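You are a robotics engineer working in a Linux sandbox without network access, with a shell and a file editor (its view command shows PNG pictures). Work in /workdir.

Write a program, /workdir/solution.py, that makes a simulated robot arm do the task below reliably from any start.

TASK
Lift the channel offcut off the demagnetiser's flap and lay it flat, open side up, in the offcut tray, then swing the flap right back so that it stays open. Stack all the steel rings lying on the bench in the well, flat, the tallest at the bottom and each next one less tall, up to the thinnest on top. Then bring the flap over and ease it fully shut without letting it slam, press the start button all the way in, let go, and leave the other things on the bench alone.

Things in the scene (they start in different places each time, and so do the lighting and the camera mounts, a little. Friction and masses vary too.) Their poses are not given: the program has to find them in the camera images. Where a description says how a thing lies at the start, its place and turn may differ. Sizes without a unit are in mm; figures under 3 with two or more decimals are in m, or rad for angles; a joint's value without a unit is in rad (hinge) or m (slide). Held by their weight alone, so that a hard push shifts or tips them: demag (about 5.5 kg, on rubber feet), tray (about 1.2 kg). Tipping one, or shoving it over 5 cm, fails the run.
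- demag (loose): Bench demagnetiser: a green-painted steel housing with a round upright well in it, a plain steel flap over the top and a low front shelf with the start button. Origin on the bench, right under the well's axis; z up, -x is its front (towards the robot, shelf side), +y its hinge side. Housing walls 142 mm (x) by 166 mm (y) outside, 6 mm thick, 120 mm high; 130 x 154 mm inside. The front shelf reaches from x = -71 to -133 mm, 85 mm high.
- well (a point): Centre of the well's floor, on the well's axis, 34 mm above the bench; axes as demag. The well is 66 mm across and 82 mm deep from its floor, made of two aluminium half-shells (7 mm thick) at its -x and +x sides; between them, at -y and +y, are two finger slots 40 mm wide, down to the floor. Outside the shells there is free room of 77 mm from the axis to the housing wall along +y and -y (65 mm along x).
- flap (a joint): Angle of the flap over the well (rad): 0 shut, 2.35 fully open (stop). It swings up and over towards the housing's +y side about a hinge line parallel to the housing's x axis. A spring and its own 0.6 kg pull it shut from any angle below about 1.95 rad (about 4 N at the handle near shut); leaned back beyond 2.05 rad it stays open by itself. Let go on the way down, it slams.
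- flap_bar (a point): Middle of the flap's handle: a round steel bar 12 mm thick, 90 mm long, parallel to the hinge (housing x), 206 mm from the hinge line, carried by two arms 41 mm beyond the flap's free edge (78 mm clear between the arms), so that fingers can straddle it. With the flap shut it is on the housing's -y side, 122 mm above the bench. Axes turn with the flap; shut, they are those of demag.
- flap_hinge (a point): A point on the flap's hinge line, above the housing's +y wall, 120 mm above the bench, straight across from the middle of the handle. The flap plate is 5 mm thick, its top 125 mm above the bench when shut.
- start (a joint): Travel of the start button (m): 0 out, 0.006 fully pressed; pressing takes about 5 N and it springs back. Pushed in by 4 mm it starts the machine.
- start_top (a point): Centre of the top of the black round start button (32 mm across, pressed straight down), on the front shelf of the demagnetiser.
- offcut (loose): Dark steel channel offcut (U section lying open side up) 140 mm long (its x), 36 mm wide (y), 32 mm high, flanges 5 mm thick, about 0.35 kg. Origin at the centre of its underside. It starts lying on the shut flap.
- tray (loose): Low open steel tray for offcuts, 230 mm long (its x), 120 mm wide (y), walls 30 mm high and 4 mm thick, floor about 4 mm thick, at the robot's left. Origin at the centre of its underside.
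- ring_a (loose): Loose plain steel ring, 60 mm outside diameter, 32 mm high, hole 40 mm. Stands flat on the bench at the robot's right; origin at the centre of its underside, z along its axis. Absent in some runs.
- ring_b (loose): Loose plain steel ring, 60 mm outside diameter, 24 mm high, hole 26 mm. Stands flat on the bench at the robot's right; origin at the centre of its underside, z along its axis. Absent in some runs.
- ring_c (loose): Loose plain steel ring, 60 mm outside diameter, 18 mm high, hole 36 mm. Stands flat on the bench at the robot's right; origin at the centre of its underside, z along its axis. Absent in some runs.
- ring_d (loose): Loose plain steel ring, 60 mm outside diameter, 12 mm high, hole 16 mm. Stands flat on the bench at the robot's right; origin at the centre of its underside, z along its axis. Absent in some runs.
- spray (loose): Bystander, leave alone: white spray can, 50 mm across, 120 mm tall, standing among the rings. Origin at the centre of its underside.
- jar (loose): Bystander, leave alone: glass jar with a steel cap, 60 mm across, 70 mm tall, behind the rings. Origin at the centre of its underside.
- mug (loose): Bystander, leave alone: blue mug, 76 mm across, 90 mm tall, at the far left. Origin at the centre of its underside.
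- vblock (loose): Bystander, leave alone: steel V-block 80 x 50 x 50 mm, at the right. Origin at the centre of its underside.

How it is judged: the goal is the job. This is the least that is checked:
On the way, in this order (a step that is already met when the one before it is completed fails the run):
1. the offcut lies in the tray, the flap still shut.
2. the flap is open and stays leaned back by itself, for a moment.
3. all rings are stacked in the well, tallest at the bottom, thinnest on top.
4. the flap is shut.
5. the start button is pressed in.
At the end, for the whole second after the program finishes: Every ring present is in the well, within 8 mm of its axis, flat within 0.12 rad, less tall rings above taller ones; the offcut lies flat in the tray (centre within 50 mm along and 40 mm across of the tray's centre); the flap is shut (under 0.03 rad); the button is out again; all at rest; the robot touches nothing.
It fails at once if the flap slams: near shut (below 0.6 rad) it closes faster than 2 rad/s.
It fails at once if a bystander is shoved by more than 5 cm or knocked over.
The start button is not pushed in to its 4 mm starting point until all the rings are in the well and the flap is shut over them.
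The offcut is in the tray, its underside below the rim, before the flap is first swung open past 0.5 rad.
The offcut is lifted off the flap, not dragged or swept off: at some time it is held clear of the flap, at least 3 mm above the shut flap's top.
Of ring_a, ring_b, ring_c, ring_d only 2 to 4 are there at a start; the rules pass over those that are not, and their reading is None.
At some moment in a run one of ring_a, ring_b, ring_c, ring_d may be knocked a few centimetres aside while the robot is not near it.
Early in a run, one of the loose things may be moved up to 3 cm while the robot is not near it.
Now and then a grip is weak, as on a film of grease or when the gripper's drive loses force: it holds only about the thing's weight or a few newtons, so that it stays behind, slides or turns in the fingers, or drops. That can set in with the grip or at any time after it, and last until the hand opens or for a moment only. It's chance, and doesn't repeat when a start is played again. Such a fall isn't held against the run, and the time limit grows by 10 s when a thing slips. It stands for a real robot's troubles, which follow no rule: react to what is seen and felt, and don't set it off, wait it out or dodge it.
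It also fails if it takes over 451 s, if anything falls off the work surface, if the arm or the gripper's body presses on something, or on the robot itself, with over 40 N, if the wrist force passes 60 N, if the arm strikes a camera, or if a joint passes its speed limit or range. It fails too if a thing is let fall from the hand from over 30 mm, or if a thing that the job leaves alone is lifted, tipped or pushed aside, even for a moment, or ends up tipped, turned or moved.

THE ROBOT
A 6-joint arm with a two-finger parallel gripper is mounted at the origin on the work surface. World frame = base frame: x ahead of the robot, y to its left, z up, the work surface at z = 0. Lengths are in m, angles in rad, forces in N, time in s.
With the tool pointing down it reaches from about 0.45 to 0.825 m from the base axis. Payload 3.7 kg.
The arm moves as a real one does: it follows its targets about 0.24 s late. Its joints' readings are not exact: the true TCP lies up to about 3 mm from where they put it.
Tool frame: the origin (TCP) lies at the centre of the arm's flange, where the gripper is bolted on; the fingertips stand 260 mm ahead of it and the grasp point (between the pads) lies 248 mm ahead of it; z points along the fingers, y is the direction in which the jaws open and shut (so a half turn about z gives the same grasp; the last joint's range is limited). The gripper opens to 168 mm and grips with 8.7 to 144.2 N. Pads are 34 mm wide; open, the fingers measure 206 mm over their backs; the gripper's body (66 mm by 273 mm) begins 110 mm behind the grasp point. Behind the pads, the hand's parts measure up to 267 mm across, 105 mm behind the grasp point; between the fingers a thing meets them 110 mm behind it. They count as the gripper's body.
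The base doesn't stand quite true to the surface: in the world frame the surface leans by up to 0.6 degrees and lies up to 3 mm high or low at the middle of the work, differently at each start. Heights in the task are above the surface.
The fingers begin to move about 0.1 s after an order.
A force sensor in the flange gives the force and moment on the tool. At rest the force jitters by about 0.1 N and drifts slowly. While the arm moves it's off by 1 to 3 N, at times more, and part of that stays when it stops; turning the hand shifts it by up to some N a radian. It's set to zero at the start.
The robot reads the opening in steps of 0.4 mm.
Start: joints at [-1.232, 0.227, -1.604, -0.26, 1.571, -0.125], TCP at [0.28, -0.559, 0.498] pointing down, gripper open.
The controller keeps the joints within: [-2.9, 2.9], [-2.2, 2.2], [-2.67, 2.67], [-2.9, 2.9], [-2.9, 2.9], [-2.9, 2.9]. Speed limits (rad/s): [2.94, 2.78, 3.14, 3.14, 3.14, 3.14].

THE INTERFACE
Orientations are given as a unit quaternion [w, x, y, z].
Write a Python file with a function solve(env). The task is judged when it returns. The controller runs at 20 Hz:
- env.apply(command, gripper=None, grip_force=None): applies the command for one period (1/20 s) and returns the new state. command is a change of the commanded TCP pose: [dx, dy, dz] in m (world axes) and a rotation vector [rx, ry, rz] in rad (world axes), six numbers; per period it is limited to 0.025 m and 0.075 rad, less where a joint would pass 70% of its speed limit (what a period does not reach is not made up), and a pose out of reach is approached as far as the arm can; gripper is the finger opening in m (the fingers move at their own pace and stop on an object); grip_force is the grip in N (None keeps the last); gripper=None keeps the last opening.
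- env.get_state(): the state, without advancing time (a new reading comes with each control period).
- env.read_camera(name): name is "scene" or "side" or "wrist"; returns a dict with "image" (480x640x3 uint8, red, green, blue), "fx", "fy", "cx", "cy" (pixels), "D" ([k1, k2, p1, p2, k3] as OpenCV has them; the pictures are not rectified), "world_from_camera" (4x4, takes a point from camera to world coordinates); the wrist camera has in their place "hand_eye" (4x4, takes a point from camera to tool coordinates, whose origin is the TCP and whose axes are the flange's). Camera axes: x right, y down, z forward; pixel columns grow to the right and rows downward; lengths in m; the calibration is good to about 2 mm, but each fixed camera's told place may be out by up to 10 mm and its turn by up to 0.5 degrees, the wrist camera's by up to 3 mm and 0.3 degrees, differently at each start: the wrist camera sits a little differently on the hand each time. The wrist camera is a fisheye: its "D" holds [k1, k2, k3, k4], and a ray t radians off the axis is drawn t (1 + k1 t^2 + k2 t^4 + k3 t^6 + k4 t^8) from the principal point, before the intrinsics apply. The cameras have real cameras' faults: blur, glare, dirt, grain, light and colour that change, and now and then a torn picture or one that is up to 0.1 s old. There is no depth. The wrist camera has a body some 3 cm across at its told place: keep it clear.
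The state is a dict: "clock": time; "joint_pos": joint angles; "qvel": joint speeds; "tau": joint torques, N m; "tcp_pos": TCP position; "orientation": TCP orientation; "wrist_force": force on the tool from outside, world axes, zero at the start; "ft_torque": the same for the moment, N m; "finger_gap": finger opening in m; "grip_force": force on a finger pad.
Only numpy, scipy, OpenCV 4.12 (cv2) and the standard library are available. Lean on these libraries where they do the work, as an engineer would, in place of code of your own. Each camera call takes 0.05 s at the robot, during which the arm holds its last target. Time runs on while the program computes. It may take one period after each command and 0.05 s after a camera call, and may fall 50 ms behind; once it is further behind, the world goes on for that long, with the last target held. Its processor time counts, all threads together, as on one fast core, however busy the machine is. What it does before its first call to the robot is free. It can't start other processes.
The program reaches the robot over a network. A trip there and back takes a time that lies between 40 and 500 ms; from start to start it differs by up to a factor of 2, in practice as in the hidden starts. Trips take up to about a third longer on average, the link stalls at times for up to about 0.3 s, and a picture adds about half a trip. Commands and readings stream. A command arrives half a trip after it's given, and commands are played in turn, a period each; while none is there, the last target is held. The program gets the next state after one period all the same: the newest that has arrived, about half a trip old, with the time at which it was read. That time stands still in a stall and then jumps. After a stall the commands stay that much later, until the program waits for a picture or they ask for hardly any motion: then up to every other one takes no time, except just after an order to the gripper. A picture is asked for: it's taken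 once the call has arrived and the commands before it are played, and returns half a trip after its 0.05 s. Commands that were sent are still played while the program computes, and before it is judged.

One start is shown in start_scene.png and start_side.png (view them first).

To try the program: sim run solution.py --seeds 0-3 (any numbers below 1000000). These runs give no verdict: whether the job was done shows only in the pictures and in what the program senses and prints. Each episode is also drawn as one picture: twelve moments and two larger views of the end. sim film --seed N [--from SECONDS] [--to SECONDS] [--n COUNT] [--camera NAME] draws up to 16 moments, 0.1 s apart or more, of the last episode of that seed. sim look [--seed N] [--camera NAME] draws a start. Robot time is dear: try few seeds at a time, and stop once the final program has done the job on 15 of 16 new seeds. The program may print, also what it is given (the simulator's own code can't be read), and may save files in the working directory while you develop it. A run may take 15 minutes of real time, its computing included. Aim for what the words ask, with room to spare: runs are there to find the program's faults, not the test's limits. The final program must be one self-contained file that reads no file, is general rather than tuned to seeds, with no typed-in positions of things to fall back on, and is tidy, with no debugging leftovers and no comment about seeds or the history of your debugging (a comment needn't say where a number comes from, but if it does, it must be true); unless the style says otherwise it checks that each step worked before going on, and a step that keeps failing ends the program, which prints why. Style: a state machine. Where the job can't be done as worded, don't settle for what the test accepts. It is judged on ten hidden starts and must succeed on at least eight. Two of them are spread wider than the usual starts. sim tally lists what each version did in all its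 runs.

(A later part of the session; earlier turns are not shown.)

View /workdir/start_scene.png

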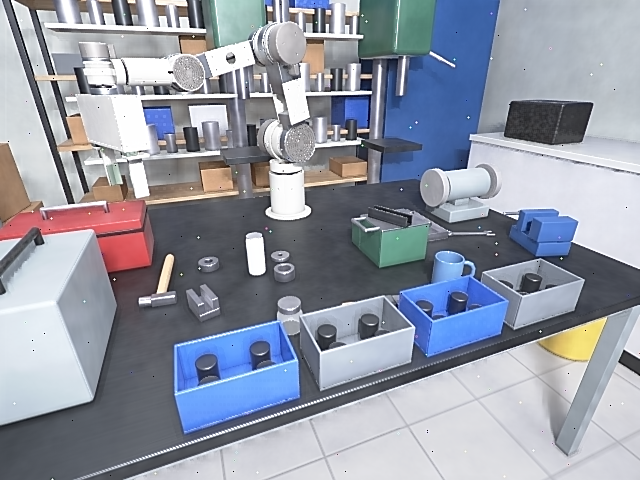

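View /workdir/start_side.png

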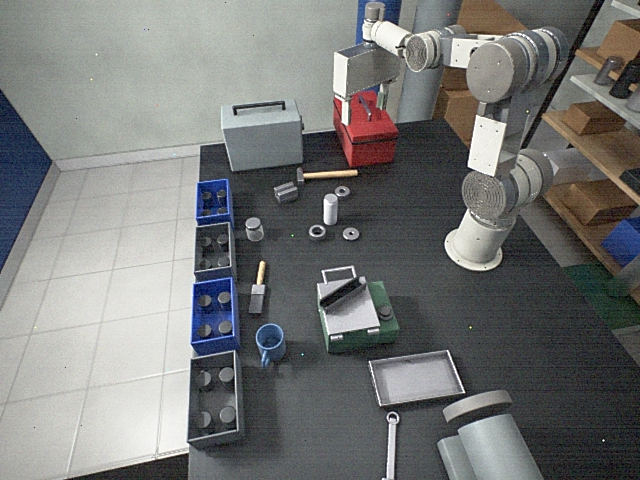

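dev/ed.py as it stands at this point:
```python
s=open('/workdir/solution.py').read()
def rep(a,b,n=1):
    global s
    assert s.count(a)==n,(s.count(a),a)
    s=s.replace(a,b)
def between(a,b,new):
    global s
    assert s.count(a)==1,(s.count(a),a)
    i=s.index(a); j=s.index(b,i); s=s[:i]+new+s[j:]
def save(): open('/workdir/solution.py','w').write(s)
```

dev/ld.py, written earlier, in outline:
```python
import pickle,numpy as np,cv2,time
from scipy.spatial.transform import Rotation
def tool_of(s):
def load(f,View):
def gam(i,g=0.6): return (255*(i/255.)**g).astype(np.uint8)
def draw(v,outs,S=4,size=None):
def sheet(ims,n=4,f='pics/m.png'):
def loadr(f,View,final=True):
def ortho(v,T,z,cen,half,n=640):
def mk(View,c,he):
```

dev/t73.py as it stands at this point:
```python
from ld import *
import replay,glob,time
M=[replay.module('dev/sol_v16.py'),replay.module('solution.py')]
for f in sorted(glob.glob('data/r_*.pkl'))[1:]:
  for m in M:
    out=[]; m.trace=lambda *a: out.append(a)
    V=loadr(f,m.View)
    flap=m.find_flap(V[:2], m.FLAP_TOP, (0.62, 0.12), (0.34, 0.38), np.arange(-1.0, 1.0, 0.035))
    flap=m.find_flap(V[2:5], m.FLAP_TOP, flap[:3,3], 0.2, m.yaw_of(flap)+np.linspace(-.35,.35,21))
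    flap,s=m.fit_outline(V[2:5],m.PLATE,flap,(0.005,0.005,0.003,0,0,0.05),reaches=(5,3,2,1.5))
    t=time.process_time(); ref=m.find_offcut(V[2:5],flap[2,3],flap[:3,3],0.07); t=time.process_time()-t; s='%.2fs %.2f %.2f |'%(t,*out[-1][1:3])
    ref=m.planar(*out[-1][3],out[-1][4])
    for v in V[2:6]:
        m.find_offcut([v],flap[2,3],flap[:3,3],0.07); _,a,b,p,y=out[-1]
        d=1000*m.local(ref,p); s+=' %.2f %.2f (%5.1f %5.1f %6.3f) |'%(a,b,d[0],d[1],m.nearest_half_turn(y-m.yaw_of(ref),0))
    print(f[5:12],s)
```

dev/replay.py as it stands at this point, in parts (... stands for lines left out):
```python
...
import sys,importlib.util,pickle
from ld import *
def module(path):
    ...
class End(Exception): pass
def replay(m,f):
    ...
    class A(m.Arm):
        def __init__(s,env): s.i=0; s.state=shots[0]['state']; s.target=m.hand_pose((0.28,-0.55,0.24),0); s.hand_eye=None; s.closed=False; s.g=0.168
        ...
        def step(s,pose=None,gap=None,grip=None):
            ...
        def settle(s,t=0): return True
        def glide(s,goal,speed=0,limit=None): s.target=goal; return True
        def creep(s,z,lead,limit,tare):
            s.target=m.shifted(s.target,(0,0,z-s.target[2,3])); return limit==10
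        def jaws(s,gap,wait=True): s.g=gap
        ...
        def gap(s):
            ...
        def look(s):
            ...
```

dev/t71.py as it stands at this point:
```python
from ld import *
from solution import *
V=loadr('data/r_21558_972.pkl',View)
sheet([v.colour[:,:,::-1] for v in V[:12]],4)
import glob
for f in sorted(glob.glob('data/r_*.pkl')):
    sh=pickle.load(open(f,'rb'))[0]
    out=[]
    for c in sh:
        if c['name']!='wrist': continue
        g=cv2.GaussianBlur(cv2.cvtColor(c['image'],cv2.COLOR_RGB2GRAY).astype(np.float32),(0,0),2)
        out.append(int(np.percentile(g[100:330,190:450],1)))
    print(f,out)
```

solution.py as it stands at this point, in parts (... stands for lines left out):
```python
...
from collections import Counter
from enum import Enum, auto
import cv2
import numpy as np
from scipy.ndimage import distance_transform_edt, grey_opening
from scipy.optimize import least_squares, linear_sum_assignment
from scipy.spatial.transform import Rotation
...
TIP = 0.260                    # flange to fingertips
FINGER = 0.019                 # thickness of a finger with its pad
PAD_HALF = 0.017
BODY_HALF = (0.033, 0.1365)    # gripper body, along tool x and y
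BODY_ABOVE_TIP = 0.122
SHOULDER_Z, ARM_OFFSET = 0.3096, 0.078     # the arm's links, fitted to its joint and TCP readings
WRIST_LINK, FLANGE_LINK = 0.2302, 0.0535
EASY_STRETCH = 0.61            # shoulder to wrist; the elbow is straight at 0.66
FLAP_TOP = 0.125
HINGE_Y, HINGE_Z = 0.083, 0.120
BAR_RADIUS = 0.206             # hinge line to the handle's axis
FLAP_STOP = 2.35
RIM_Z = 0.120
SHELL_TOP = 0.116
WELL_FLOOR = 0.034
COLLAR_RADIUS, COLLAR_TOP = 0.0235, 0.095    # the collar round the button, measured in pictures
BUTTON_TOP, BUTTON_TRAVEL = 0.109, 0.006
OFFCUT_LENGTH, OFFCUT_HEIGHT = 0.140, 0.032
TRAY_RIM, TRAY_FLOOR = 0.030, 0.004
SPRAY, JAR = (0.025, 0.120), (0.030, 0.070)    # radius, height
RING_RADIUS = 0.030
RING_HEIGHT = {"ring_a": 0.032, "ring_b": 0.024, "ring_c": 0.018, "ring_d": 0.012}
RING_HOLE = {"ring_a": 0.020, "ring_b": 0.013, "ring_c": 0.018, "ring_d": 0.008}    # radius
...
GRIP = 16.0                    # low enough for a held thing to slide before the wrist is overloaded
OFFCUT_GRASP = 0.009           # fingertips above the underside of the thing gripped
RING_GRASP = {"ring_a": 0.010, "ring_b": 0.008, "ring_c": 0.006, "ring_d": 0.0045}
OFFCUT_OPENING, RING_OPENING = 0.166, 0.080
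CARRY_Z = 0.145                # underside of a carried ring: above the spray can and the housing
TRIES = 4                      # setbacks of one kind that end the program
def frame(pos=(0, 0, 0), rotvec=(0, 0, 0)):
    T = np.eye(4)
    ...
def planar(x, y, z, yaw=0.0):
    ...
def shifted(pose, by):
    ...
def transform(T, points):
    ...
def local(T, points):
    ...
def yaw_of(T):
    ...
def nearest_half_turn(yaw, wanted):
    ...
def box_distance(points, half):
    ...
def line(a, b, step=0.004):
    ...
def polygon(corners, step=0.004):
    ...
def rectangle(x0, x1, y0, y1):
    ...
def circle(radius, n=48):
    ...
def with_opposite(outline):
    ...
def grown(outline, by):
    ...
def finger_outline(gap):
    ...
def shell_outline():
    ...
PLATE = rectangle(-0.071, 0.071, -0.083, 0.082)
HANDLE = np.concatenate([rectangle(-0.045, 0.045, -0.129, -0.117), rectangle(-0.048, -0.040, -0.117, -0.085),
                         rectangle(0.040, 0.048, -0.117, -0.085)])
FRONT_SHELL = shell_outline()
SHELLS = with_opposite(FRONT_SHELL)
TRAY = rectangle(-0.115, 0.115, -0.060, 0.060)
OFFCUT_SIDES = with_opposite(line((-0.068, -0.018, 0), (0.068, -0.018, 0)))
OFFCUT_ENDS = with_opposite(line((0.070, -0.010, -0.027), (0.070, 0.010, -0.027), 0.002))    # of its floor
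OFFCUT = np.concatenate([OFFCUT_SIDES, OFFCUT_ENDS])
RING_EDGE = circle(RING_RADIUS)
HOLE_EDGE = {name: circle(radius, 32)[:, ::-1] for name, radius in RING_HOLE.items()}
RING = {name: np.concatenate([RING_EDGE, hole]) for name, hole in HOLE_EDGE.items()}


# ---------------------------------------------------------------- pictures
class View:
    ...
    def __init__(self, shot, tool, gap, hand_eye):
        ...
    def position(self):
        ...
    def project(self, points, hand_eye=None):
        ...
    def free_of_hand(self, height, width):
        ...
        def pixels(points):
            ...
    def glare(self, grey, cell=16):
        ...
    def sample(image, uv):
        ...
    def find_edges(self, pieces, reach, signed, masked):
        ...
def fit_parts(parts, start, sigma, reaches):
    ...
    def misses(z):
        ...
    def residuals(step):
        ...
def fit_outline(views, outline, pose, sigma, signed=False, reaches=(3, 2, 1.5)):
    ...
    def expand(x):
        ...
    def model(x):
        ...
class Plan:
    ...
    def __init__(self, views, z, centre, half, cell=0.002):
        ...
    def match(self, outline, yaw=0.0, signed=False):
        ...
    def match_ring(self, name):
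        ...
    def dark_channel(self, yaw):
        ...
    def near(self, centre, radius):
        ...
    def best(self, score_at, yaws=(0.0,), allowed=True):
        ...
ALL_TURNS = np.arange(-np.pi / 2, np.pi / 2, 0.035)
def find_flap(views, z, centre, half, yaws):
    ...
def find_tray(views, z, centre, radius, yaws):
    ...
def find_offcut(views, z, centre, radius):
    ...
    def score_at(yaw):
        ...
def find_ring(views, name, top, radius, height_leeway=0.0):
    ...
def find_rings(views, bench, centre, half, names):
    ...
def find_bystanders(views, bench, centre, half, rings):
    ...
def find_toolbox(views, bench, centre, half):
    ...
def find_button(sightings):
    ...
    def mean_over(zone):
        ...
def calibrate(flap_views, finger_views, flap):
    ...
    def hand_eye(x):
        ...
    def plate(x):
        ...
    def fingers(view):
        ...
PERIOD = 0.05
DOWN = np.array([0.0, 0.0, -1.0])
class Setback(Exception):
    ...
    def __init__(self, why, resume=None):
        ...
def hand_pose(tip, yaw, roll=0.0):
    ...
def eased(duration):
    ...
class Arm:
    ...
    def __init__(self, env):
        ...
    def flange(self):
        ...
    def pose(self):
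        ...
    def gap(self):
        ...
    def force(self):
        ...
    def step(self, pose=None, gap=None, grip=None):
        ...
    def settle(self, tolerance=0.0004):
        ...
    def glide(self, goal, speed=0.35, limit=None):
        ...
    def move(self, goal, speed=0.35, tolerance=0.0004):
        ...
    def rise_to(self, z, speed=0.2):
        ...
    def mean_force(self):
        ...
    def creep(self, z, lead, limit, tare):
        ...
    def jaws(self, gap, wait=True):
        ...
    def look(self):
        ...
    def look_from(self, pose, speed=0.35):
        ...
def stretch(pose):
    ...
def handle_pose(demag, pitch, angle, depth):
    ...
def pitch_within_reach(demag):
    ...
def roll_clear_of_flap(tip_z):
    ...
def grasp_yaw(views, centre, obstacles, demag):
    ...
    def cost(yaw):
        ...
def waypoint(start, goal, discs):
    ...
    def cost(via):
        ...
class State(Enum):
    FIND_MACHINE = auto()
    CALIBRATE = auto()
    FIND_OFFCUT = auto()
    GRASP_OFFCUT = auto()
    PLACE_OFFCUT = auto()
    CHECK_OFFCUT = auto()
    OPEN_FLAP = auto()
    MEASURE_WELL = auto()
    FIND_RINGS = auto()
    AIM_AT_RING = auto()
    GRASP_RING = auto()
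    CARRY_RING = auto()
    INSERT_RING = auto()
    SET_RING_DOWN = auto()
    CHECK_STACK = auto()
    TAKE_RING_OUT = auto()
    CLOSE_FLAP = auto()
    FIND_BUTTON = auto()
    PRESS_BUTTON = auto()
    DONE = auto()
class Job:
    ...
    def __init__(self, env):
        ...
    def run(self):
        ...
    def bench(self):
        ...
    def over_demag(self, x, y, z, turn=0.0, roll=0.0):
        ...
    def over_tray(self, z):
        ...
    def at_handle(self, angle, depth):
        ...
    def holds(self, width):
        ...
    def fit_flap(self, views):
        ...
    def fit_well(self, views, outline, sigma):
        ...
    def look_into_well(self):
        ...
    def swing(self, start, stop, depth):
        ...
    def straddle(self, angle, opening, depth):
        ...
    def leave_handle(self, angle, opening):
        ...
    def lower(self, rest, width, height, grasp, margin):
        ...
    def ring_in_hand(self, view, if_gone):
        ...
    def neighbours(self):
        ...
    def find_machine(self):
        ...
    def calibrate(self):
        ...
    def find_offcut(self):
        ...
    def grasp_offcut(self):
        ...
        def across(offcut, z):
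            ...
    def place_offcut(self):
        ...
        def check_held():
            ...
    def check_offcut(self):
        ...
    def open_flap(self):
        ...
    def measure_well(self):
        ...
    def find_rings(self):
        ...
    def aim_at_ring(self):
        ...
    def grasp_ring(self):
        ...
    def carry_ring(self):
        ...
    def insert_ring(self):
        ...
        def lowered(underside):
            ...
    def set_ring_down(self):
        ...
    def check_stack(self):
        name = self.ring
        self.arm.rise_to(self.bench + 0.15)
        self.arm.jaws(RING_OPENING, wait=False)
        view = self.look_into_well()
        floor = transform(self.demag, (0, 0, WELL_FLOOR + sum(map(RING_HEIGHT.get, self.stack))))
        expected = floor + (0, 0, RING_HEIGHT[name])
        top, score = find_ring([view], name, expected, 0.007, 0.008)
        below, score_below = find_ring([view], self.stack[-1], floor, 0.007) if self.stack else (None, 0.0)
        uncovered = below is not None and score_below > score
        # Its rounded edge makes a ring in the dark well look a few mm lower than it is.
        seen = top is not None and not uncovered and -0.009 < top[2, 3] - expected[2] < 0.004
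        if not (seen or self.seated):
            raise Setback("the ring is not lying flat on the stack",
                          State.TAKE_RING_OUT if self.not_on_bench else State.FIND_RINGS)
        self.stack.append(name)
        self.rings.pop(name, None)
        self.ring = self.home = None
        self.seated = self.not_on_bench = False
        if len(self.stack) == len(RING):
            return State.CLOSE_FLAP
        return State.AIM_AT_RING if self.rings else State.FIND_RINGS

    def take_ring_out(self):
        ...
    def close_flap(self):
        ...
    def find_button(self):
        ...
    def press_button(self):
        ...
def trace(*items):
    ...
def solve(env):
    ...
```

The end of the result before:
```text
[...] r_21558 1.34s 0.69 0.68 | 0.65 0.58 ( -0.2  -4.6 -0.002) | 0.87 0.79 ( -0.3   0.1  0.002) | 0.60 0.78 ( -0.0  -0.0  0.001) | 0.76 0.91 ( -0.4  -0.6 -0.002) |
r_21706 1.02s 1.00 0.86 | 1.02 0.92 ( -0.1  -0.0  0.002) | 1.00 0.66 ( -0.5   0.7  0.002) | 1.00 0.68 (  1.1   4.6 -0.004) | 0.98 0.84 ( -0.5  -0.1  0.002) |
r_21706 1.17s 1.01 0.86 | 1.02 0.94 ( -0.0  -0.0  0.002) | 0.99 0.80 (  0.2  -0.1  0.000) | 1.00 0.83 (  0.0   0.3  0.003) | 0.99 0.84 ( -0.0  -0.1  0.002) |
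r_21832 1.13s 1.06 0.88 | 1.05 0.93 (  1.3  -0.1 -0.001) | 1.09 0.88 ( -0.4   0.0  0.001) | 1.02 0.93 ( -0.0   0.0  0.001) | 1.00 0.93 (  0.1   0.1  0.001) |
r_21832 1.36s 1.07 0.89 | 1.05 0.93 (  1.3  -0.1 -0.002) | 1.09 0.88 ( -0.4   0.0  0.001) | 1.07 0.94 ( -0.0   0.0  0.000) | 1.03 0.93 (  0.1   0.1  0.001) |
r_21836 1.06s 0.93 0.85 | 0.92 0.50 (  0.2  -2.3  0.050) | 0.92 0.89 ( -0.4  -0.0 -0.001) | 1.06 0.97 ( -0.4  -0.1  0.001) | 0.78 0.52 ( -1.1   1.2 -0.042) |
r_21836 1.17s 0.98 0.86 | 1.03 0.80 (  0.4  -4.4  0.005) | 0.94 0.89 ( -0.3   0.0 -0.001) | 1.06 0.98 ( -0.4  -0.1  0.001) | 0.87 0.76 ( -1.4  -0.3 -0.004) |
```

```bash
cd /workdir && sed -e 's/^OFFCUT = np.concatenate(\[OFFCUT_SIDES, OFFCUT_ENDS\])/OFFCUT = np.concatenate([OFFCUT_SIDES, OFFCUT_ENDS, with_opposite(line((0.068, -0.013, 0), (-0.068, -0.013, 0), 0.006))])/' solution.py > dev/sol_in.py && sed -e "s#'dev/sol_v16.py'#'dev/sol_in.py'#; s#,replay.module('solution.py')##" dev/t73.py > dev/t74.py && python3 dev/t74.py
```

```text
r_18308 1.20s 1.05 0.82 | 1.10 0.86 (  0.5  -0.1 -0.000) | 1.05 0.76 ( -0.1  -0.5  0.002) | 1.01 0.98 ( -0.3   0.1 -0.001) | 0.88 0.83 ( -0.6  -0.2  0.006) |
r_19006 2.05s 0.80 0.68 | 0.87 0.64 (  0.3  -0.6 -0.021) | 0.79 0.71 ( -0.2  -0.1 -0.002) | 0.80 0.80 (  0.0   0.0  0.002) | 0.78 0.74 (  0.7   0.3  0.009) |
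r_19080 2.12s 1.04 0.84 | 1.07 0.93 (  0.7  -0.1  0.001) | 1.05 0.80 ( -0.8  -0.5  0.000) | 1.05 0.92 ( -0.5   0.3 -0.002) | 0.94 0.82 (  2.2   0.3 -0.000) |
r_19111 1.43s 1.04 0.82 | 1.06 0.92 (  2.0  -3.2 -0.005) | 1.03 0.88 ( -0.1   0.0 -0.000) | 1.04 0.83 (  0.8   0.4  0.000) | 0.94 0.85 ( -1.1   0.4 -0.004) |
r_19145 1.48s 0.95 0.59 | 0.99 0.75 (  0.6   0.1  0.001) | 0.84 0.53 ( -0.3  -0.3 -0.001) | 1.00 0.54 ( -0.8   0.1  0.001) | 0.92 0.63 ( -0.2   0.0 -0.001) |
r_19772 1.35s 1.04 0.82 | 1.06 0.79 ( -0.3  -0.4 -0.004) | 1.03 0.79 (  0.2  -0.1  0.001) | 1.05 0.82 (  0.4   0.2  0.002) | 0.94 0.86 ( -1.3   0.2 -0.004) |
r_19843 1.39s 0.96 0.60 | 1.00 0.61 (  2.4   1.6 -0.012) | 1.06 0.71 (  2.5   4.1  0.032) | 0.77 0.52 (  0.8   1.5  0.002) | 0.80 0.68 (  3.0   3.3  0.017) |
r_20020 1.39s 0.95 0.57 | 0.99 0.74 (  0.7   0.3 -0.000) | 0.84 0.52 ( -0.0  -0.0 -0.001) | 1.00 0.55 ( -0.6  -0.1  0.000) | 0.94 0.64 ( -0.3   0.2 -0.001) |
r_20790 1.36s 0.99 0.64 | 1.07 0.77 ( -0.3  -0.0  0.002) | 0.83 0.55 ( -0.6   0.7 -0.003) | 0.99 0.71 ( -0.1   0.6 -0.005) | 0.73 0.66 ( -0.7   0.7 -0.007) |
r_20792 1.45s 0.93 0.72 | 0.97 0.69 ( -2.0  -1.9 -0.009) | 0.87 0.53 ( -1.8  -1.9 -0.003) | 0.99 0.70 ( -2.6  -2.3  0.001) | 0.85 0.77 ( -3.1  -2.7  0.003) |
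r_20871 1.60s 0.95 0.58 | 1.00 0.72 (  0.6   0.3  0.000) | 0.84 0.52 ( -0.0  -0.1 -0.001) | 1.00 0.55 ( -0.5  -0.1  0.000) | 0.94 0.64 (  0.2   0.2 -0.001) |
r_21237 1.32s 0.95 0.57 | 0.99 0.70 (  0.6   0.3  0.000) | 0.84 0.52 ( -0.0  -0.1 -0.001) | 1.00 0.55 ( -0.5  -0.1  0.001) | 1.03 0.71 ( -0.1  -0.1 -0.002) |
r_21251 1.24s 0.99 0.64 | 1.07 0.77 ( -0.3  -0.0  0.002) | 0.83 0.53 ( -0.5   0.7 -0.003) | 0.99 0.72 ( -0.1   0.7 -0.007) | 0.83 0.75 (  0.2  -0.7  0.002) |
r_21305 1.19s 0.92 0.74 | 0.97 0.71 ( -2.0  -1.9 -0.010) | 0.87 0.55 ( -1.8  -2.0 -0.004) | 0.99 0.69 ( -2.6  -2.3  0.001) | 0.97 0.76 ( -3.0  -2.7 -0.004) |
r_21558 1.29s 0.69 0.66 | 0.65 0.58 (  0.1   0.4 -0.014) | 0.87 0.74 ( -0.3   0.1 -0.001) | 0.60 0.75 (  0.2  -0.2  0.001) | 0.76 0.77 ( -0.2  -0.7 -0.004) |
r_21706 1.23s 1.01 0.75 | 1.02 0.87 ( -0.1  -0.0  0.001) | 0.99 0.67 (  0.0  -0.2 -0.000) | 1.00 0.71 ( -0.0   0.3  0.003) | 0.99 0.71 (  0.0  -0.2  0.002) |
r_21832 1.22s 1.07 0.73 | 1.05 0.69 (  1.4  -0.1 -0.003) | 1.09 0.66 ( -0.4  -0.1 -0.001) | 1.07 0.90 ( -0.0   0.1  0.001) | 1.03 0.86 (  0.1   0.1  0.002) |
r_21836 1.34s 0.98 0.85 | 1.03 0.75 (  0.2   0.2  0.000) | 0.94 0.86 ( -0.2   0.0 -0.001) | 1.06 0.96 ( -0.4  -0.2  0.001) | 0.87 0.82 (  0.6   2.6  0.002) |
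```

```bash
cd /workdir && cat > dev/e62.py <<'E'
from ed import *
between('        floor = transform(self.demag, (0, 0, WELL_FLOOR + sum','        if not (seen or self.seated)','''        expected = transform(self.demag, (0, 0, WELL_FLOOR + sum(map(RING_HEIGHT.get, [*self.stack, name]))))
        top, _ = find_ring([view], name, expected, 0.007, 0.008)
        # Its rounded edge makes a ring in the dark well look a few mm lower than it is.
        seen = top is not None and -0.008 < top[2, 3] - expected[2] < 0.004
''')
save()
E
python3 dev/e62.py
python3 - <<'E'
s=open('/workdir/dev/replay.py').read()
s=s.replace("def jaws(s,gap,wait=True): s.g=gap","def jaws(s,gap,wait=True): s.g=gap if gap>0 else shots[min(s.i,len(shots)-1)]['state']['finger_gap']")
s=s.replace("s.target=m.shifted(s.target,(0,0,z-s.target[2,3])); return limit==10","s.target=m.shifted(s.target,(0,0,z-s.target[2,3])); return limit==10 or lead==0.0015")
open('/workdir/dev/replay.py','w').write(s)
E
for f in r_21832_973 r_21836_974 r_21305_725; do python3 dev/replay.py dev/sol_v16.py data/$f.pkl > /tmp/a_$f.txt 2>&1; python3 dev/replay.py solution.py data/$f.pkl > /tmp/b_$f.txt 2>&1; done
for f in r_21832_973 r_21836_974 r_21305_725; do diff -y -W 170 --expand-tabs <(grep -v 'view\|[A-Z]$' /tmp/a_$f.txt) <(grep -v 'view\|[A-Z]$' /tmp/b_$f.txt) | cut -c1-170; done
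cat > dev/t75.py <<'E'
from ld import *
import replay,glob,time
M=[replay.module('dev/sol_v16.py'),replay.module('solution.py')]
for f in sorted(glob.glob('data/r_*.pkl'))[1:]:
  s=''
  for m in M:
    out=[]; m.trace=lambda *a: out.append(a)
    V=loadr(f,m.View)
    flap=m.find_flap(V[:2], m.FLAP_TOP, (0.62, 0.12), (0.34, 0.38), np.arange(-1.0, 1.0, 0.035))
    flap=m.find_flap(V[2:5], m.FLAP_TOP, flap[:3,3], 0.2, m.yaw_of(flap)+np.linspace(-.35,.35,21))
    flap,_=m.fit_outline(V[2:5],m.PLATE,flap,(0.005,0.005,0.003,0,0,0.05),reaches=(5,3,2,1.5))
    m.find_button([(v,flap@m.planar(0,0,-m.FLAP_TOP)) for v in V[2:5]]); s+=' %.3f %s |'%out[-1][1:]
  print(f[5:12],s)
E
python3 dev/t75.py
```

```text
===== data/r_21832_973.pkl                                                             ===== data/r_21832_973.pkl
   flap match 0.63 0.624                                                            |     flap match 0.631 0.625
   tray match 0.824 0.974                                                           |     tray match 0.829 0.974
   flap match 0.64 0.631                                                            |     flap match 0.647 0.637
   calibration [ 0.1448  0.9787  1.8991  3.6869  0.2529 14.1433  0.5258  1.1955  0. |     calibration [ 0.1432  0.9759  1.8697  3.7347  0.2502 14.2285  0.5333  1.225   1.
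   offcut 1.066 0.885 [0.6676 0.0415 0.1589] 0.102                                  |     offcut 1.074 0.89 [0.6676 0.0415 0.1589] 0.102
   offcut 1.002 0.929 [0.6677 0.0417 0.1589] 0.104                                  |     offcut 1.037 0.93 [0.6677 0.0416 0.1589] 0.104
   tray match 0.434 1.0                                                             |     tray match 0.447 1.0
   tray [ 3.697  -1.7777  1.8991]                                                   |     tray [ 3.6994 -1.7782  1.8697]
   lowered True -4.9 0.14                                                                 lowered True -4.9 0.14
   offcut 1.111 0.716 [0.4806 0.3132 0.0379] -0.062                                 |     offcut 1.114 0.716 [0.4807 0.3132 0.0379] -0.062
   flap match 0.725 0.702                                                           |     flap match 0.727 0.705
   flap 0.906 [ 0.3953 -0.0877  0.2691] -0.002                                      |     flap 0.906 [ 0.4009 -0.0709  0.2748] -0.002
   pitch 0.0                                                                              pitch 0.0
   well 0.958 [ -0.6675   0.2909 116.4935] 0.0                                      |     well 0.958 [ -0.6648   0.2826 116.5011] 0.0
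   spot 0.949 ['a 0.69 31.5', 'b 0.41 25.4', 'c 0.42 23.8', 'd 0.24 12.8'] [ 0.658  |     spot 0.95 ['a 0.69 31.5', 'b 0.41 24.9', 'c 0.41 23.8', 'd 0.24 12.8'] [ 0.658  
   spot 0.931 ['a 0.27 27.8', 'b 0.75 21.1', 'c 0.44 18.7', 'd 0.41 14.4'] [ 0.56   |     spot 0.933 ['a 0.27 27.7', 'b 0.76 21.1', 'c 0.44 18.7', 'd 0.41 14.4'] [ 0.56  
   spot 0.865 ['a 0.18 32.3', 'b 0.30 21.6', 'c 0.27 14.2', 'd 0.74 7.5'] [ 0.41    |     spot 0.868 ['a 0.19 32.3', 'b 0.31 21.5', 'c 0.27 14.0', 'd 0.74 7.5'] [ 0.41   
   spot 0.85 ['a 0.24 30.0', 'b 0.37 23.8', 'c 0.72 16.0', 'd 0.43 13.8'] [ 0.538   |     spot 0.852 ['a 0.24 30.1', 'b 0.38 23.7', 'c 0.72 16.0', 'd 0.44 13.8'] [ 0.538 
   spot 0.396 ['a 0.14 32.3', 'b 0.18 23.8', 'c 0.17 17.4', 'd 0.22 12.6'] [0.814   |     spot 0.406 ['a 0.12 32.4', 'b 0.18 23.9', 'c 0.18 16.8', 'd 0.23 12.5'] [0.814  
   spot 0.362 ['a 0.26 32.6', 'b 0.26 24.2', 'c 0.23 18.5', 'd 0.24 10.9'] [ 0.72   |     spot 0.362 ['a 0.24 32.6', 'b 0.26 24.2', 'c 0.23 18.4', 'd 0.25 11.0'] [ 0.72  
   bystander 0.769 [ 0.47   -0.252   0.1227]                                        |     bystander 0.773 [ 0.47   -0.252   0.1226]
   bystander 0.7 [ 0.782  -0.144   0.0727]                                          |     bystander 0.701 [ 0.782  -0.144   0.0726]
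   ring ring_a 0.976 1.0 [-0.0017  0.0021  0.    ]                                  |     ring ring_a 0.976 1.0 [-0.0018  0.002   0.    ]
   ring ring_c 0.104 0.144 [0.048  0.0011 0.    ]                                   |     ring ring_c 0.099 0.145 [0.0476 0.0011 0.    ]
   ring ring_a 0.978 0.975 [-0.0002 -0.0001  0.    ]                                |     ring ring_a 0.978 0.988 [-0.0002 -0.0001  0.    ]
GRASP_RING: the fingers did not close on the ring                                      GRASP_RING: the fingers did not close on the ring
   spot 0.965 ['a 1.00 31.1', 'b 0.58 25.9', 'c 0.50 20.9', 'd 0.19 12.5'] [ 0.65   |     spot 0.966 ['a 1.00 31.1', 'b 0.58 25.9', 'c 0.50 20.9', 'd 0.19 12.5'] [ 0.65  
   spot 0.424 ['a 0.09 32.0', 'b 0.18 24.1', 'c 0.18 17.9', 'd 0.14 12.0'] [0.75    |     spot 0.423 ['a 0.09 32.0', 'b 0.18 24.1', 'c 0.19 17.9', 'd 0.15 12.3'] [0.75   
   spot 0.411 ['a 0.17 32.0', 'b 0.17 24.3', 'c 0.18 17.7', 'd 0.24 12.8'] [0.672   |     spot 0.412 ['a 0.17 31.4', 'b 0.18 24.4', 'c 0.18 17.5', 'd 0.25 12.7'] [0.672  
   spot 0.397 ['a 0.20 32.2', 'b 0.08 23.9', 'c 0.13 17.8', 'd 0.08 11.7'] [ 0.774  |     spot 0.4 ['a 0.21 32.3', 'b 0.10 24.0', 'c 0.15 17.7', 'd 0.08 11.6'] [ 0.774  -
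   spot 0.371 ['a 0.20 32.4', 'b 0.28 24.0', 'c 0.24 18.1', 'd 0.19 12.1'] [ 0.8    |     spot 0.372 ['a 0.20 32.4', 'b 0.27 24.0', 'c 0.23 18.0', 'd 0.25 12.0'] [ 0.8   
FIND_RINGS: ring_b is not to be seen on the bench                                      FIND_RINGS: ring_b is not to be seen on the bench
   spot 0.465 ['a 0.25 30.7', 'b 0.27 24.0', 'c 0.30 18.1', 'd 0.29 10.9'] [ 0.774  |     spot 0.46 ['a 0.24 30.7', 'b 0.27 24.0', 'c 0.31 18.0', 'd 0.30 10.9'] [ 0.774  
   spot 0.456 ['a 0.44 31.8', 'b 0.30 24.7', 'c 0.61 18.2', 'd 0.36 13.1'] [ 0.542  |     spot 0.457 ['a 0.44 31.8', 'b 0.29 24.7', 'c 0.61 18.3', 'd 0.36 13.1'] [ 0.542 
FIND_RINGS: ring_a is not to be seen on the bench                                      FIND_RINGS: ring_a is not to be seen on the bench
   ring ring_a 0.0 0.245 [-0.0059 -0.0023 -0.0004]                                  |     ring ring_a 0.0 0.255 [-0.006  -0.0022 -0.0002]
CHECK_STACK: the ring is not lying flat on the stack                                   CHECK_STACK: the ring is not lying flat on the stack
TAKE_RING_OUT: the ring is not in the well, or stands on its edge there                TAKE_RING_OUT: the ring is not in the well, or stands on its edge there
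   spot 0.974 ['a 0.35 30.5', 'b 0.56 21.6', 'c 0.99 16.0', 'd 0.66 13.3'] [ 0.54   |     spot 0.975 ['a 0.36 30.5', 'b 0.56 21.6', 'c 0.99 16.0', 'd 0.63 13.3'] [ 0.54  
   spot 0.925 ['a 0.26 31.1', 'b 0.24 23.5', 'c 0.49 17.4', 'd 0.97 10.2'] [ 0.414  |     spot 0.926 ['a 0.26 31.1', 'b 0.24 23.4', 'c 0.49 17.4', 'd 0.97 10.2'] [ 0.414 
   spot 0.52 ['a 0.09 31.9', 'b 0.48 22.0', 'c 0.10 18.2', 'd 0.33 12.7'] [ 0.56    |     spot 0.526 ['a 0.10 31.9', 'b 0.50 22.0', 'c 0.08 18.1', 'd 0.33 12.7'] [ 0.56  
   spot 0.492 ['a 0.14 33.5', 'b 0.23 24.2', 'c 0.23 17.1', 'd 0.25 12.9'] [ 0.7    |     spot 0.495 ['a 0.13 34.0', 'b 0.23 24.2', 'c 0.23 17.0', 'd 0.24 12.8'] [ 0.7   
   spot 0.416 ['a 0.15 31.0', 'b 0.20 23.2', 'c 0.12 18.0', 'd 0.15 12.4'] [0.658   |     spot 0.417 ['a 0.20 31.0', 'b 0.21 23.3', 'c 0.11 18.0', 'd 0.14 12.4'] [0.658  
FIND_RINGS: ring_a is not to be seen on the bench                                      FIND_RINGS: ring_a is not to be seen on the bench
   ring ring_a 0.325 0.484 [-0.0023  0.0004  0.0073]                                |     ring ring_a 0.327 0.497 [-0.0023  0.0004  0.0074]
CHECK_STACK: the ring is not lying flat on the stack                                   CHECK_STACK: the ring is not lying flat on the stack
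TAKE_RING_OUT: the ring is not in the well, or stands on its edge there                TAKE_RING_OUT: the ring is not in the well, or stands on its edge there
   spot 0.608 ['a 0.25 31.1', 'b 0.40 21.7', 'c 0.68 16.5', 'd 0.14 12.0'] [ 0.538  |     spot 0.612 ['a 0.25 31.1', 'b 0.40 21.7', 'c 0.68 16.5', 'd 0.14 12.0'] [ 0.538 
   spot 0.492 ['a 0.28 31.4', 'b 0.32 23.8', 'c 0.35 17.7', 'd 0.40 11.9'] [ 0.768  |     spot 0.502 ['a 0.27 31.5', 'b 0.33 23.8', 'c 0.36 17.7', 'd 0.41 11.9'] [ 0.768 
   spot 0.445 ['a 0.23 31.7', 'b 0.36 23.4', 'c 0.26 18.6', 'd 0.29 12.6'] [ 0.702  |     spot 0.447 ['a 0.23 31.7', 'b 0.35 23.3', 'c 0.27 18.7', 'd 0.29 12.6'] [ 0.704 
   spot 0.423 ['a 0.19 32.6', 'b 0.25 24.2', 'c 0.25 18.0', 'd 0.31 11.3'] [0.668   |     spot 0.426 ['a 0.18 32.6', 'b 0.25 24.3', 'c 0.24 18.0', 'd 0.31 11.2'] [0.668  
   spot 0.392 ['a 0.24 32.3', 'b 0.16 24.5', 'c 0.26 17.7', 'd 0.19 12.3'] [0.644   |     spot 0.391 ['a 0.24 32.3', 'b 0.14 23.0', 'c 0.25 17.7', 'd 0.19 12.1'] [0.644  
   spot 0.386 ['a 0.23 32.1', 'b 0.18 24.4', 'c 0.23 18.6', 'd 0.21 12.1'] [0.706   |     spot 0.387 ['a 0.22 32.2', 'b 0.28 24.0', 'c 0.21 18.0', 'd 0.31 12.5'] [ 0.8   
   spot 0.385 ['a 0.21 32.2', 'b 0.27 24.0', 'c 0.20 18.0', 'd 0.30 12.4'] [ 0.8    |     spot 0.385 ['a 0.24 32.1', 'b 0.16 24.2', 'c 0.21 18.7', 'd 0.22 12.0'] [0.706  
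FIND_RINGS: ring_a is not to be seen on the bench                                      FIND_RINGS: ring_a is not to be seen on the bench
   ring ring_a 0.266 0.268 [ 0.0031  0.0066 -0.0022]                                |     ring ring_a 0.263 0.256 [ 0.0032  0.0065 -0.0022]
CHECK_STACK: the ring is not lying flat on the stack                                   CHECK_STACK: the ring is not lying flat on the stack
TAKE_RING_OUT: the ring is not in the well, or stands on its edge there                TAKE_RING_OUT: the ring is not in the well, or stands on its edge there
   spot 0.954 ['a 0.16 30.8', 'b 0.16 24.1', 'c 0.58 15.8', 'd 0.98 9.5'] [ 0.412   |     spot 0.954 ['a 0.16 30.8', 'b 0.15 24.2', 'c 0.58 15.7', 'd 0.98 9.5'] [ 0.412  
   spot 0.5 ['a 0.21 32.6', 'b 0.22 23.5', 'c 0.25 19.4', 'd 0.10 13.4'] [ 0.774  - |     spot 0.501 ['a 0.22 32.7', 'b 0.19 23.8', 'c 0.24 19.5', 'd 0.16 14.2'] [ 0.774 
   spot 0.482 ['a 0.19 33.2', 'b 0.19 25.5', 'c 0.24 17.7', 'd 0.22 12.9'] [ 0.714  |     spot 0.483 ['a 0.19 33.0', 'b 0.19 25.4', 'c 0.24 17.7', 'd 0.23 13.1'] [ 0.714 
   spot 0.424 ['a 0.17 32.5', 'b 0.19 22.7', 'c 0.19 18.2', 'd 0.14 12.5'] [0.75    |     spot 0.426 ['a 0.18 32.4', 'b 0.18 22.7', 'c 0.20 18.2', 'd 0.14 12.4'] [0.75   
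   spot 0.399 ['a 0.10 31.5', 'b 0.16 23.7', 'c 0.16 19.2', 'd 0.11 12.4'] [0.642   |     spot 0.399 ['a 0.10 31.7', 'b 0.16 23.7', 'c 0.16 19.1', 'd 0.11 12.4'] [0.642  
   spot 0.393 ['a 0.09 31.5', 'b 0.10 24.8', 'c 0.09 18.5', 'd 0.11 12.5'] [0.608   |     spot 0.391 ['a 0.08 31.5', 'b 0.09 24.8', 'c 0.10 18.7', 'd 0.10 12.4'] [0.608  
   spot 0.376 ['a 0.19 32.6', 'b 0.25 24.4', 'c 0.22 17.2', 'd 0.13 13.0'] [ 0.766  |     spot 0.377 ['a 0.20 32.5', 'b 0.24 24.5', 'c 0.20 17.4', 'd 0.13 13.2'] [ 0.766 
FIND_RINGS: ring_a is not to be seen on the bench                                      FIND_RINGS: ring_a is not to be seen on the bench
Stopped: FIND_RINGS keeps failing: ring_a is not to be seen on the bench               Stopped: FIND_RINGS keeps failing: ring_a is not to be seen on the bench
===== data/r_21836_974.pkl                                                             ===== data/r_21836_974.pkl
   flap match 0.616 0.613                                                           |     flap match 0.621 0.625
   tray match 0.856 0.935                                                           |     tray match 0.865 0.929
   flap match 0.573 0.582                                                           |     flap match 0.605 0.606
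   calibration [-0.6654  2.2802 -0.4993  0.5592  1.2085 14.3744  0.6656 -1.7023 -1. |     calibration [-0.6472  2.2887 -0.5291  0.5711  1.1923 14.0875  0.6706 -1.6968 -1.
   offcut 0.932 0.861 [0.5192 0.1482 0.1565] -0.133                                 |     offcut 0.977 0.873 [0.5192 0.1482 0.1565] -0.133
   offcut 0.779 0.579 [0.5182 0.1484 0.1565] -0.148                                 |     offcut 0.875 0.763 [0.5179 0.1481 0.1565] -0.137
GRASP_OFFCUT: the fingers did not close on the offcut                                  GRASP_OFFCUT: the fingers did not close on the offcut
   flap match 0.63 0.625                                                            |     flap match 0.662 0.66
   flap 0.82 [-0.752   0.1821  0.2965] -0.009                                       |     flap 0.824 [-0.7618  0.1893  0.2951] -0.009
   offcut 1.039 0.939 [0.5194 0.148  0.1568] -0.154                                 |     offcut 1.057 0.954 [0.5194 0.148  0.1568] -0.154
   offcut 0.798 0.544 [0.5196 0.1491 0.1568] -0.199                                 |     offcut 0.884 0.779 [0.5192 0.1478 0.1568] -0.16
   tray match 0.383 0.849                                                           |     tray match 0.407 0.849
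   tray [-4.9732  1.0105 -0.2028]                                                   |     tray [-4.9966  1.013  -0.234 ]
   lowered True -4.9 0.141                                                                lowered True -4.9 0.141
   offcut 1.022 1.0 [0.5144 0.3845 0.0358] 0.074                                    |     offcut 1.115 1.0 [0.5144 0.3845 0.0358] 0.074
   flap match 0.692 0.644                                                           |     flap match 0.703 0.658
   flap 0.761 [ 1.4888 -0.5214  0.2264] 0.005                                       |     flap 0.771 [ 1.47   -0.5076  0.2305] 0.004
   pitch 0.0                                                                              pitch 0.0
   well 0.885 [ -1.0895   0.3873 116.4717] 0.001                                    |     well 0.875 [ -1.0675   0.3709 116.4522] 0.001
   spot 0.943 ['a 0.78 31.0', 'b 0.40 27.9', 'c 0.32 26.0', 'd 0.31 11.3'] [ 0.576  |     spot 0.947 ['a 0.78 31.0', 'b 0.34 26.1', 'c 0.33 26.0', 'd 0.22 11.6'] [ 0.576 
   spot 0.933 ['a 0.27 28.1', 'b 0.41 22.7', 'c 0.79 16.0', 'd 0.47 14.6'] [ 0.52   |     spot 0.938 ['a 0.27 28.1', 'b 0.41 22.5', 'c 0.79 16.0', 'd 0.45 14.5'] [ 0.52  
   spot 0.907 ['a 0.27 30.2', 'b 0.80 20.9', 'c 0.50 18.7', 'd 0.48 13.8'] [ 0.452  |     spot 0.915 ['a 0.13 32.2', 'b 0.35 22.5', 'c 0.32 13.6', 'd 0.83 10.1'] [ 0.618 
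   spot 0.9 ['a 0.12 32.2', 'b 0.34 22.5', 'c 0.33 13.6', 'd 0.83 10.1'] [ 0.618  - |     spot 0.913 ['a 0.27 30.2', 'b 0.81 21.0', 'c 0.49 18.7', 'd 0.47 13.8'] [ 0.452 
   spot 0.359 ['a 0.19 31.8', 'b 0.22 23.7', 'c 0.28 17.1', 'd 0.24 12.7'] [0.538   |     spot 0.365 ['a 0.20 31.7', 'b 0.23 23.8', 'c 0.27 17.2', 'd 0.25 12.8'] [0.538  
   bystander 0.784 [ 0.38   -0.326   0.1205]                                        |     bystander 0.796 [ 0.38   -0.326   0.1204]
   bystander 0.82 [ 0.692  -0.318   0.0705]                                         |     bystander 0.83 [ 0.692  -0.318   0.0704]
   ring ring_a 0.973 0.975 [-0.0016  0.0014  0.    ]                                |     ring ring_a 0.975 0.975 [-0.0016  0.0014  0.    ]
   ring ring_a 0.976 0.95 [-0.0004 -0.0003  0.    ]                                 |     ring ring_a 0.979 0.95 [-0.0004 -0.0003  0.    ]
   in hand 0.793 [-0.1576 -0.458   0.4683] 0.004 0.061                              |     in hand 0.771 [-0.1278 -0.4417  0.4496] 0.004 0.061
   in hand 0.598 [0.1732 0.6759 1.3517] 0.023 0.061                                 |     in hand 0.612 [0.2248 0.6013 1.3692] 0.021 0.061
   well 0.938 [  0.0423   0.5099 116.    ] 0.0                                      |     well 0.938 [ -0.0033   0.518  116.    ] 0.0
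   lowered True -5.5 0.061                                                                lowered True -5.5 0.061
   ring ring_a 0.511 0.955 [ 0.0001 -0.0004 -0.0037]                                |     ring ring_a 0.513 0.955 [ 0.0001 -0.0005 -0.0036]
   ring ring_b 0.973 1.0 [0.0011 0.0006 0.    ]                                     |     ring ring_b 0.975 1.0 [0.0011 0.0006 0.    ]
   ring ring_b 0.928 0.969 [-0.0006 -0.      0.    ]                                |     ring ring_b 0.942 0.988 [-0.0006 -0.      0.    ]
   in hand 0.898 [ 0.2742  0.3143 -0.4783] 0.018 0.058                              |     in hand 0.898 [ 0.2993  0.3027 -0.4478] 0.02 0.058
   in hand 0.628 [ 0.9253 -0.0732 -0.1309] 0.004 0.058                              |     in hand 0.67 [ 0.9227 -0.1024 -0.142 ] 0.005 0.058
   well 0.896 [  0.0239  -0.2431 116.    ] 0.0                                      |     well 0.917 [  0.0613  -0.2466 116.    ] 0.0
   lowered True -4.3 0.058                                                                lowered True -4.3 0.058
   ring ring_b 0.414 0.825 [ 0.0011  0.0001 -0.0032]                                |     ring ring_b 0.421 0.825 [ 0.0011  0.0001 -0.0031]
   ring ring_a 0.346 0.231 [-0.006   0.0043  0.    ]                                |     ring ring_c 0.976 0.988 [-0.0002  0.0009  0.    ]
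   ring ring_c 0.973 0.988 [-0.0002  0.0009  0.    ]                                |     ring ring_d 0.977 1.0 [-0.0004  0.0009  0.    ]
   ring ring_d 0.976 1.0 [-0.0004  0.0009  0.    ]                                  |     ring ring_c 0.978 1.0 [-0.0007 -0.0004  0.    ]
   ring ring_c 0.977 1.0 [-0.0006 -0.0004  0.    ]                                  |     in hand 0.812 [0.2587 0.2601 1.0197] 0.004 0.06
   in hand 0.812 [0.2468 0.2625 0.9321] 0.004 0.06                                  |     in hand 0.594 [0.1297 0.6287 0.9651] 0.036 0.06
   in hand 0.596 [0.0949 0.6839 0.9816] 0.044 0.06                                  |     well 0.896 [ -0.0815  -0.0601 116.    ] 0.0
   well 0.896 [ -0.0804  -0.0386 116.    ] 0.0                                      <
   lowered True -3.1 0.06                                                                 lowered True -3.1 0.06
   ring ring_c 0.402 0.738 [ 0.0011 -0.0008 -0.0038]                                |     ring ring_c 0.404 0.75 [ 0.0012 -0.0008 -0.0039]
   ring ring_b 0.554 0.469 [-0.0021 -0.0007  0.    ]                                |     ring ring_d 0.969 1.0 [0.0008 0.0008 0.    ]
   ring ring_d 0.967 1.0 [0.0008 0.0008 0.    ]                                     |     ring ring_d 0.973 1.0 [-0.0005 -0.0002  0.    ]
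   ring ring_d 0.972 1.0 [-0.0005 -0.0002  0.    ]                                  |     in hand 0.811 [0.14   0.4546 0.6811] 0.016 0.059
   in hand 0.83 [0.1512 0.4458 0.6671] 0.016 0.059                                  |     in hand 0.717 [0.3465 0.4218 0.6377] 0.021 0.059
   in hand 0.717 [0.3256 0.3879 0.612 ] 0.023 0.059                                 |     well 0.875 [ -0.0084  -0.0972 116.    ] 0.0
   well 0.875 [  0.0012  -0.066  116.    ] 0.0                                      <
   lowered True -2.2 0.059                                                                lowered True -2.2 0.059
   ring ring_d 0.55 0.994 [ 0.0007 -0.0004 -0.0027]                                 |     ring ring_d 0.552 0.982 [ 0.0007 -0.0004 -0.0027]
   ring ring_c 0.097 0.344 [0.0005 0.0007 0.    ]                                   <
   well 0.0 [  0.   0. 116.] 0.0                                                          well 0.0 [  0.   0. 116.] 0.0
   flap match 0.717 0.656                                                           |     flap match 0.731 0.676
   flap 0.801 [ 0.9141 -0.9662  0.1922] 0.009                                       |     flap 0.854 [ 0.904  -0.8782  0.2029] 0.008
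   button 0.232 [-107.   30.   95.]                                                 |     button 0.445 [-107.   30.   95.]
   press True 4.0                                                                         press True 4.0
PRESS_BUTTON: the button's end stop was not felt                                       PRESS_BUTTON: the button's end stop was not felt
out of pictures                                                                        out of pictures
===== data/r_21305_725.pkl                                                             ===== data/r_21305_725.pkl
   flap match 0.679 0.681                                                           |     flap match 0.68 0.681
   tray match 0.503 0.667                                                           |     tray match 0.503 0.661
   flap match 0.644 0.65                                                            |     flap match 0.649 0.655
   calibration [ 1.1588  0.5008 -4.6596  0.4137  0.4762 -4.9843  0.564  -0.1124 -1. |     calibration [ 1.1574  0.5025 -4.6646  0.4211  0.489  -4.9911  0.5654 -0.1119 -1.
   offcut 0.927 0.743 [0.5741 0.1615 0.1523] -0.533                                 |     offcut 0.921 0.74 [0.5742 0.1615 0.1523] -0.533
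   offcut 0.97 0.816 [0.5731 0.1613 0.1523] -0.531                                  |     offcut 0.973 0.828 [0.5731 0.1613 0.1523] -0.532
   tray match 0.457 1.0                                                             |     tray match 0.464 1.0
   tray [-3.6998  1.8136 -4.6596]                                                   |     tray [-3.7309  1.8237 -4.6646]
   lowered True -4.9 0.14                                                                 lowered True -4.9 0.14
   offcut 1.111 0.966 [0.339  0.4149 0.0313] 0.064                                  |     offcut 1.112 0.966 [0.339  0.4149 0.0313] 0.065
   flap match 0.712 0.686                                                                 flap match 0.712 0.686
   flap 0.977 [ 0.1368 -0.3055  0.2311] 0.002                                       |     flap 0.977 [ 0.1391 -0.3124  0.227 ] 0.002
   pitch 0.2                                                                              pitch 0.2
   well 0.948 [ -0.6665   0.4059 116.4632] 0.001                                    |     well 0.948 [ -0.6512   0.4219 116.4961] 0.001
   spot 0.961 ['a 0.43 27.0', 'b 0.94 23.6', 'c 0.47 21.6', 'd 0.40 14.8'] [ 0.432  |     spot 0.961 ['a 0.42 27.0', 'b 0.94 23.6', 'c 0.47 21.6', 'd 0.40 14.6'] [ 0.432 
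   spot 0.946 ['a 0.38 25.4', 'b 0.51 22.2', 'c 0.82 19.4', 'd 0.32 13.7'] [ 0.618  |     spot 0.947 ['a 0.37 25.4', 'b 0.51 22.2', 'c 0.82 19.3', 'd 0.31 13.7'] [ 0.618 
   spot 0.93 ['a 0.87 32.7', 'b 0.32 26.3', 'c 0.28 24.0', 'd 0.19 11.0'] [ 0.536 - |     spot 0.931 ['a 0.87 32.7', 'b 0.31 26.5', 'c 0.28 24.2', 'd 0.21 15.2'] [ 0.536 
   spot 0.897 ['a 0.22 32.6', 'b 0.34 21.1', 'c 0.46 14.8', 'd 0.83 13.0'] [ 0.56   |     spot 0.898 ['a 0.22 32.7', 'b 0.34 21.0', 'c 0.46 14.8', 'd 0.83 13.0'] [ 0.56  
   spot 0.393 ['a 0.21 32.4', 'b 0.16 25.7', 'c 0.15 18.8', 'd 0.14 12.7'] [ 0.666  |     spot 0.394 ['a 0.20 32.1', 'b 0.17 25.7', 'c 0.15 18.9', 'd 0.14 12.7'] [ 0.666 
   bystander 0.839 [ 0.446 -0.304  0.116]                                           |     bystander 0.84 [ 0.446  -0.304   0.1161]
   bystander 0.88 [ 0.75  -0.16   0.066]                                            |     bystander 0.88 [ 0.75   -0.16    0.0661]
   ring ring_a 0.976 1.0 [-0.0009  0.0007  0.    ]                                  |     ring ring_a 0.979 1.0 [-0.0009  0.0007  0.    ]
   ring ring_d 0.975 1.0 [-0.001   0.0009  0.    ]                                  |     ring ring_d 0.976 1.0 [-0.001   0.0009  0.    ]
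   ring ring_a 0.978 0.988 [-0.0007 -0.0001  0.    ]                                |     ring ring_a 0.981 0.988 [-0.0007 -0.0001  0.    ]
   in hand 0.966 [-0.1332  0.1276 -0.5255] 0.029 0.06                               |     in hand 0.973 [-0.1183  0.1157 -0.5236] 0.029 0.06
   in hand 0.737 [1.1498 0.1774 1.0382] 0.031 0.06                                  |     in hand 0.737 [1.156  0.1981 0.9982] 0.029 0.06
   well 0.958 [ -0.0104   0.6289 116.    ] 0.0                                      |     well 0.938 [ -0.0439   0.6444 116.    ] 0.0
   lowered True -5.5 0.06                                                                 lowered True -5.5 0.06
   ring ring_a 0.542 0.95 [ 0.0005  0.0005 -0.0028]                                       ring ring_a 0.542 0.95 [ 0.0005  0.0005 -0.0028]
   ring ring_b 0.977 1.0 [0.0006 0.0011 0.    ]                                           ring ring_b 0.977 1.0 [0.0006 0.0011 0.    ]
   ring ring_b 0.981 1.0 [-0.0005  0.0002  0.    ]                                  |     ring ring_b 0.982 1.0 [-0.0005  0.0002  0.    ]
   in hand 0.9 [-0.311   0.1692  0.0946] 0.017 0.06                                 |     in hand 0.913 [-0.3087  0.1542  0.0658] 0.015 0.06
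   in hand 0.74 [0.5905 0.1906 0.2684] 0.008 0.06                                   |     in hand 0.78 [0.5997 0.2073 0.2957] 0.008 0.06
   well 0.917 [ -0.058   -0.2845 116.    ] 0.0                                      |     well 0.917 [ -0.0517  -0.3015 116.    ] 0.0
   lowered True -4.3 0.06                                                                 lowered True -4.3 0.06
   ring ring_b 0.489 0.825 [ 0.0014  0.0001 -0.0037]                                |     ring ring_b 0.486 0.825 [ 0.0014  0.0001 -0.0036]
   ring ring_a 0.397 0.252 [-0.0039  0.0051  0.    ]                                <
   ring ring_c 0.978 1.0 [-0.0004  0.0017  0.    ]                                        ring ring_c 0.978 1.0 [-0.0004  0.0017  0.    ]
   ring ring_d 0.058 0.071 [-0.0063 -0.0615  0.    ]                                |     ring ring_d 0.064 0.073 [-0.005  -0.0619  0.    ]
   ring ring_c 0.983 1.0 [-0.0006 -0.0001  0.    ]                                        ring ring_c 0.983 1.0 [-0.0006 -0.0001  0.    ]
   in hand 0.867 [0.0446 0.7671 1.0291] 0.01 0.058                                  |     in hand 0.875 [0.0484 0.7556 1.0893] 0.008 0.058
   in hand 0.673 [0.0973 0.7209 0.9048] 0.004 0.058                                 |     in hand 0.673 [0.0937 0.7266 0.8972] 0.003 0.058
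   well 0.917 [  0.0697  -0.1297 116.    ] 0.0                                      |     well 0.938 [  0.0836  -0.1552 116.    ] 0.0
   lowered True -3.1 0.058                                                                lowered True -3.1 0.058
   ring ring_c 0.516 0.823 [ 0.0007 -0.0004 -0.0035]                                |     ring ring_c 0.515 0.823 [ 0.0007 -0.0004 -0.0036]
   ring ring_b 0.482 0.279 [-0.0072  0.0009  0.    ]                                |     ring ring_d 0.98 1.0 [0.0002 0.0001 0.    ]
   ring ring_d 0.978 1.0 [0.0002 0.0001 0.    ]                                     |     ring ring_d 0.982 1.0 [-0.0004  0.      0.    ]
   ring ring_d 0.981 1.0 [-0.0004  0.      0.    ]                                  |     in hand 0.95 [-0.233   0.3963 -0.138 ] 0.002 0.06
   in hand 0.919 [-0.1729  0.3644 -0.3386] 0.007 0.06                               |     in hand 0.741 [0.7704 0.5267 0.3028] 0.031 0.06
   in hand 0.741 [0.7556 0.527  0.2442] 0.029 0.06                                  |     well 0.938 [  0.0449  -0.0095 116.    ] 0.0
   well 0.938 [  0.0315  -0.0165 116.    ] 0.0                                      <
   lowered True -2.2 0.06                                                                 lowered True -2.2 0.06
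   ring ring_d 0.862 1.0 [ 0.0011 -0.0005 -0.0016]                                  |     ring ring_d 0.862 1.0 [ 0.0011 -0.0005 -0.0017]
   ring ring_c 0.129 0.6 [-0.0002  0.      0.    ]                                  |     well 0.002 [ -0.3043  -0.0311 116.    ] 0.0
   well 0.0 [  0.   0. 116.] 0.0                                                    |     flap match 0.74 0.692
   flap match 0.74 0.691                                                            |     flap 0.969 [ 0.7973 -0.8759  0.1768] 0.001
   flap 0.968 [ 0.8171 -0.9022  0.1869] 0.001                                       |     button 0.359 [-103.   32.   95.]
   button 0.317 [-101.   32.   95.]                                                 <
   press True 4.0                                                                         press True 4.0
PRESS_BUTTON: the button's end stop was not felt                                       PRESS_BUTTON: the button's end stop was not felt
out of pictures                                                                        out of pictures
r_18308  0.132 [-105.   30.   95.] | 0.381 [-105.   30.   95.] |
r_19006  0.169 [-105.   32.   95.] | 0.302 [-105.   32.   95.] |
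r_19080  0.270 [-105.   30.   95.] | 0.658 [-105.   30.   95.] |
r_19111  0.213 [-105.   30.   95.] | 0.309 [-105.   30.   95.] |
r_19145  0.355 [-103.   30.   95.] | 0.365 [-103.   30.   95.] |
r_19772  0.209 [-107.   32.   95.] | 0.302 [-107.   32.   95.] |
r_19843  0.332 [-103.   30.   95.] | 0.483 [-103.   30.   95.] |
r_20020  0.341 [-105.   30.   95.] | 0.351 [-105.   30.   95.] |
r_20790  0.323 [-107.   32.   95.] | 0.368 [-107.   32.   95.] |
r_20792  0.323 [-101.   32.   95.] | 0.366 [-103.   30.   95.] |
r_20871  0.341 [-105.   30.   95.] | 0.351 [-105.   30.   95.] |
r_21237  0.348 [-103.   30.   95.] | 0.358 [-103.   30.   95.] |
r_21251  0.327 [-107.   32.   95.] | 0.372 [-107.   32.   95.] |
r_21305  0.319 [-101.   32.   95.] | 0.362 [-101.   32.   95.] |
r_21558  0.086 [-105.   32.   95.] | 0.318 [-105.   32.   95.] |
r_21706  0.365 [-107.   30.   95.] | 0.657 [-107.   30.   95.] |
r_21832  0.345 [-105.   32.   95.] | 0.451 [-105.   32.   95.] |
r_21836  0.236 [-107.   30.   95.] | 0.452 [-107.   30.   95.] |
```

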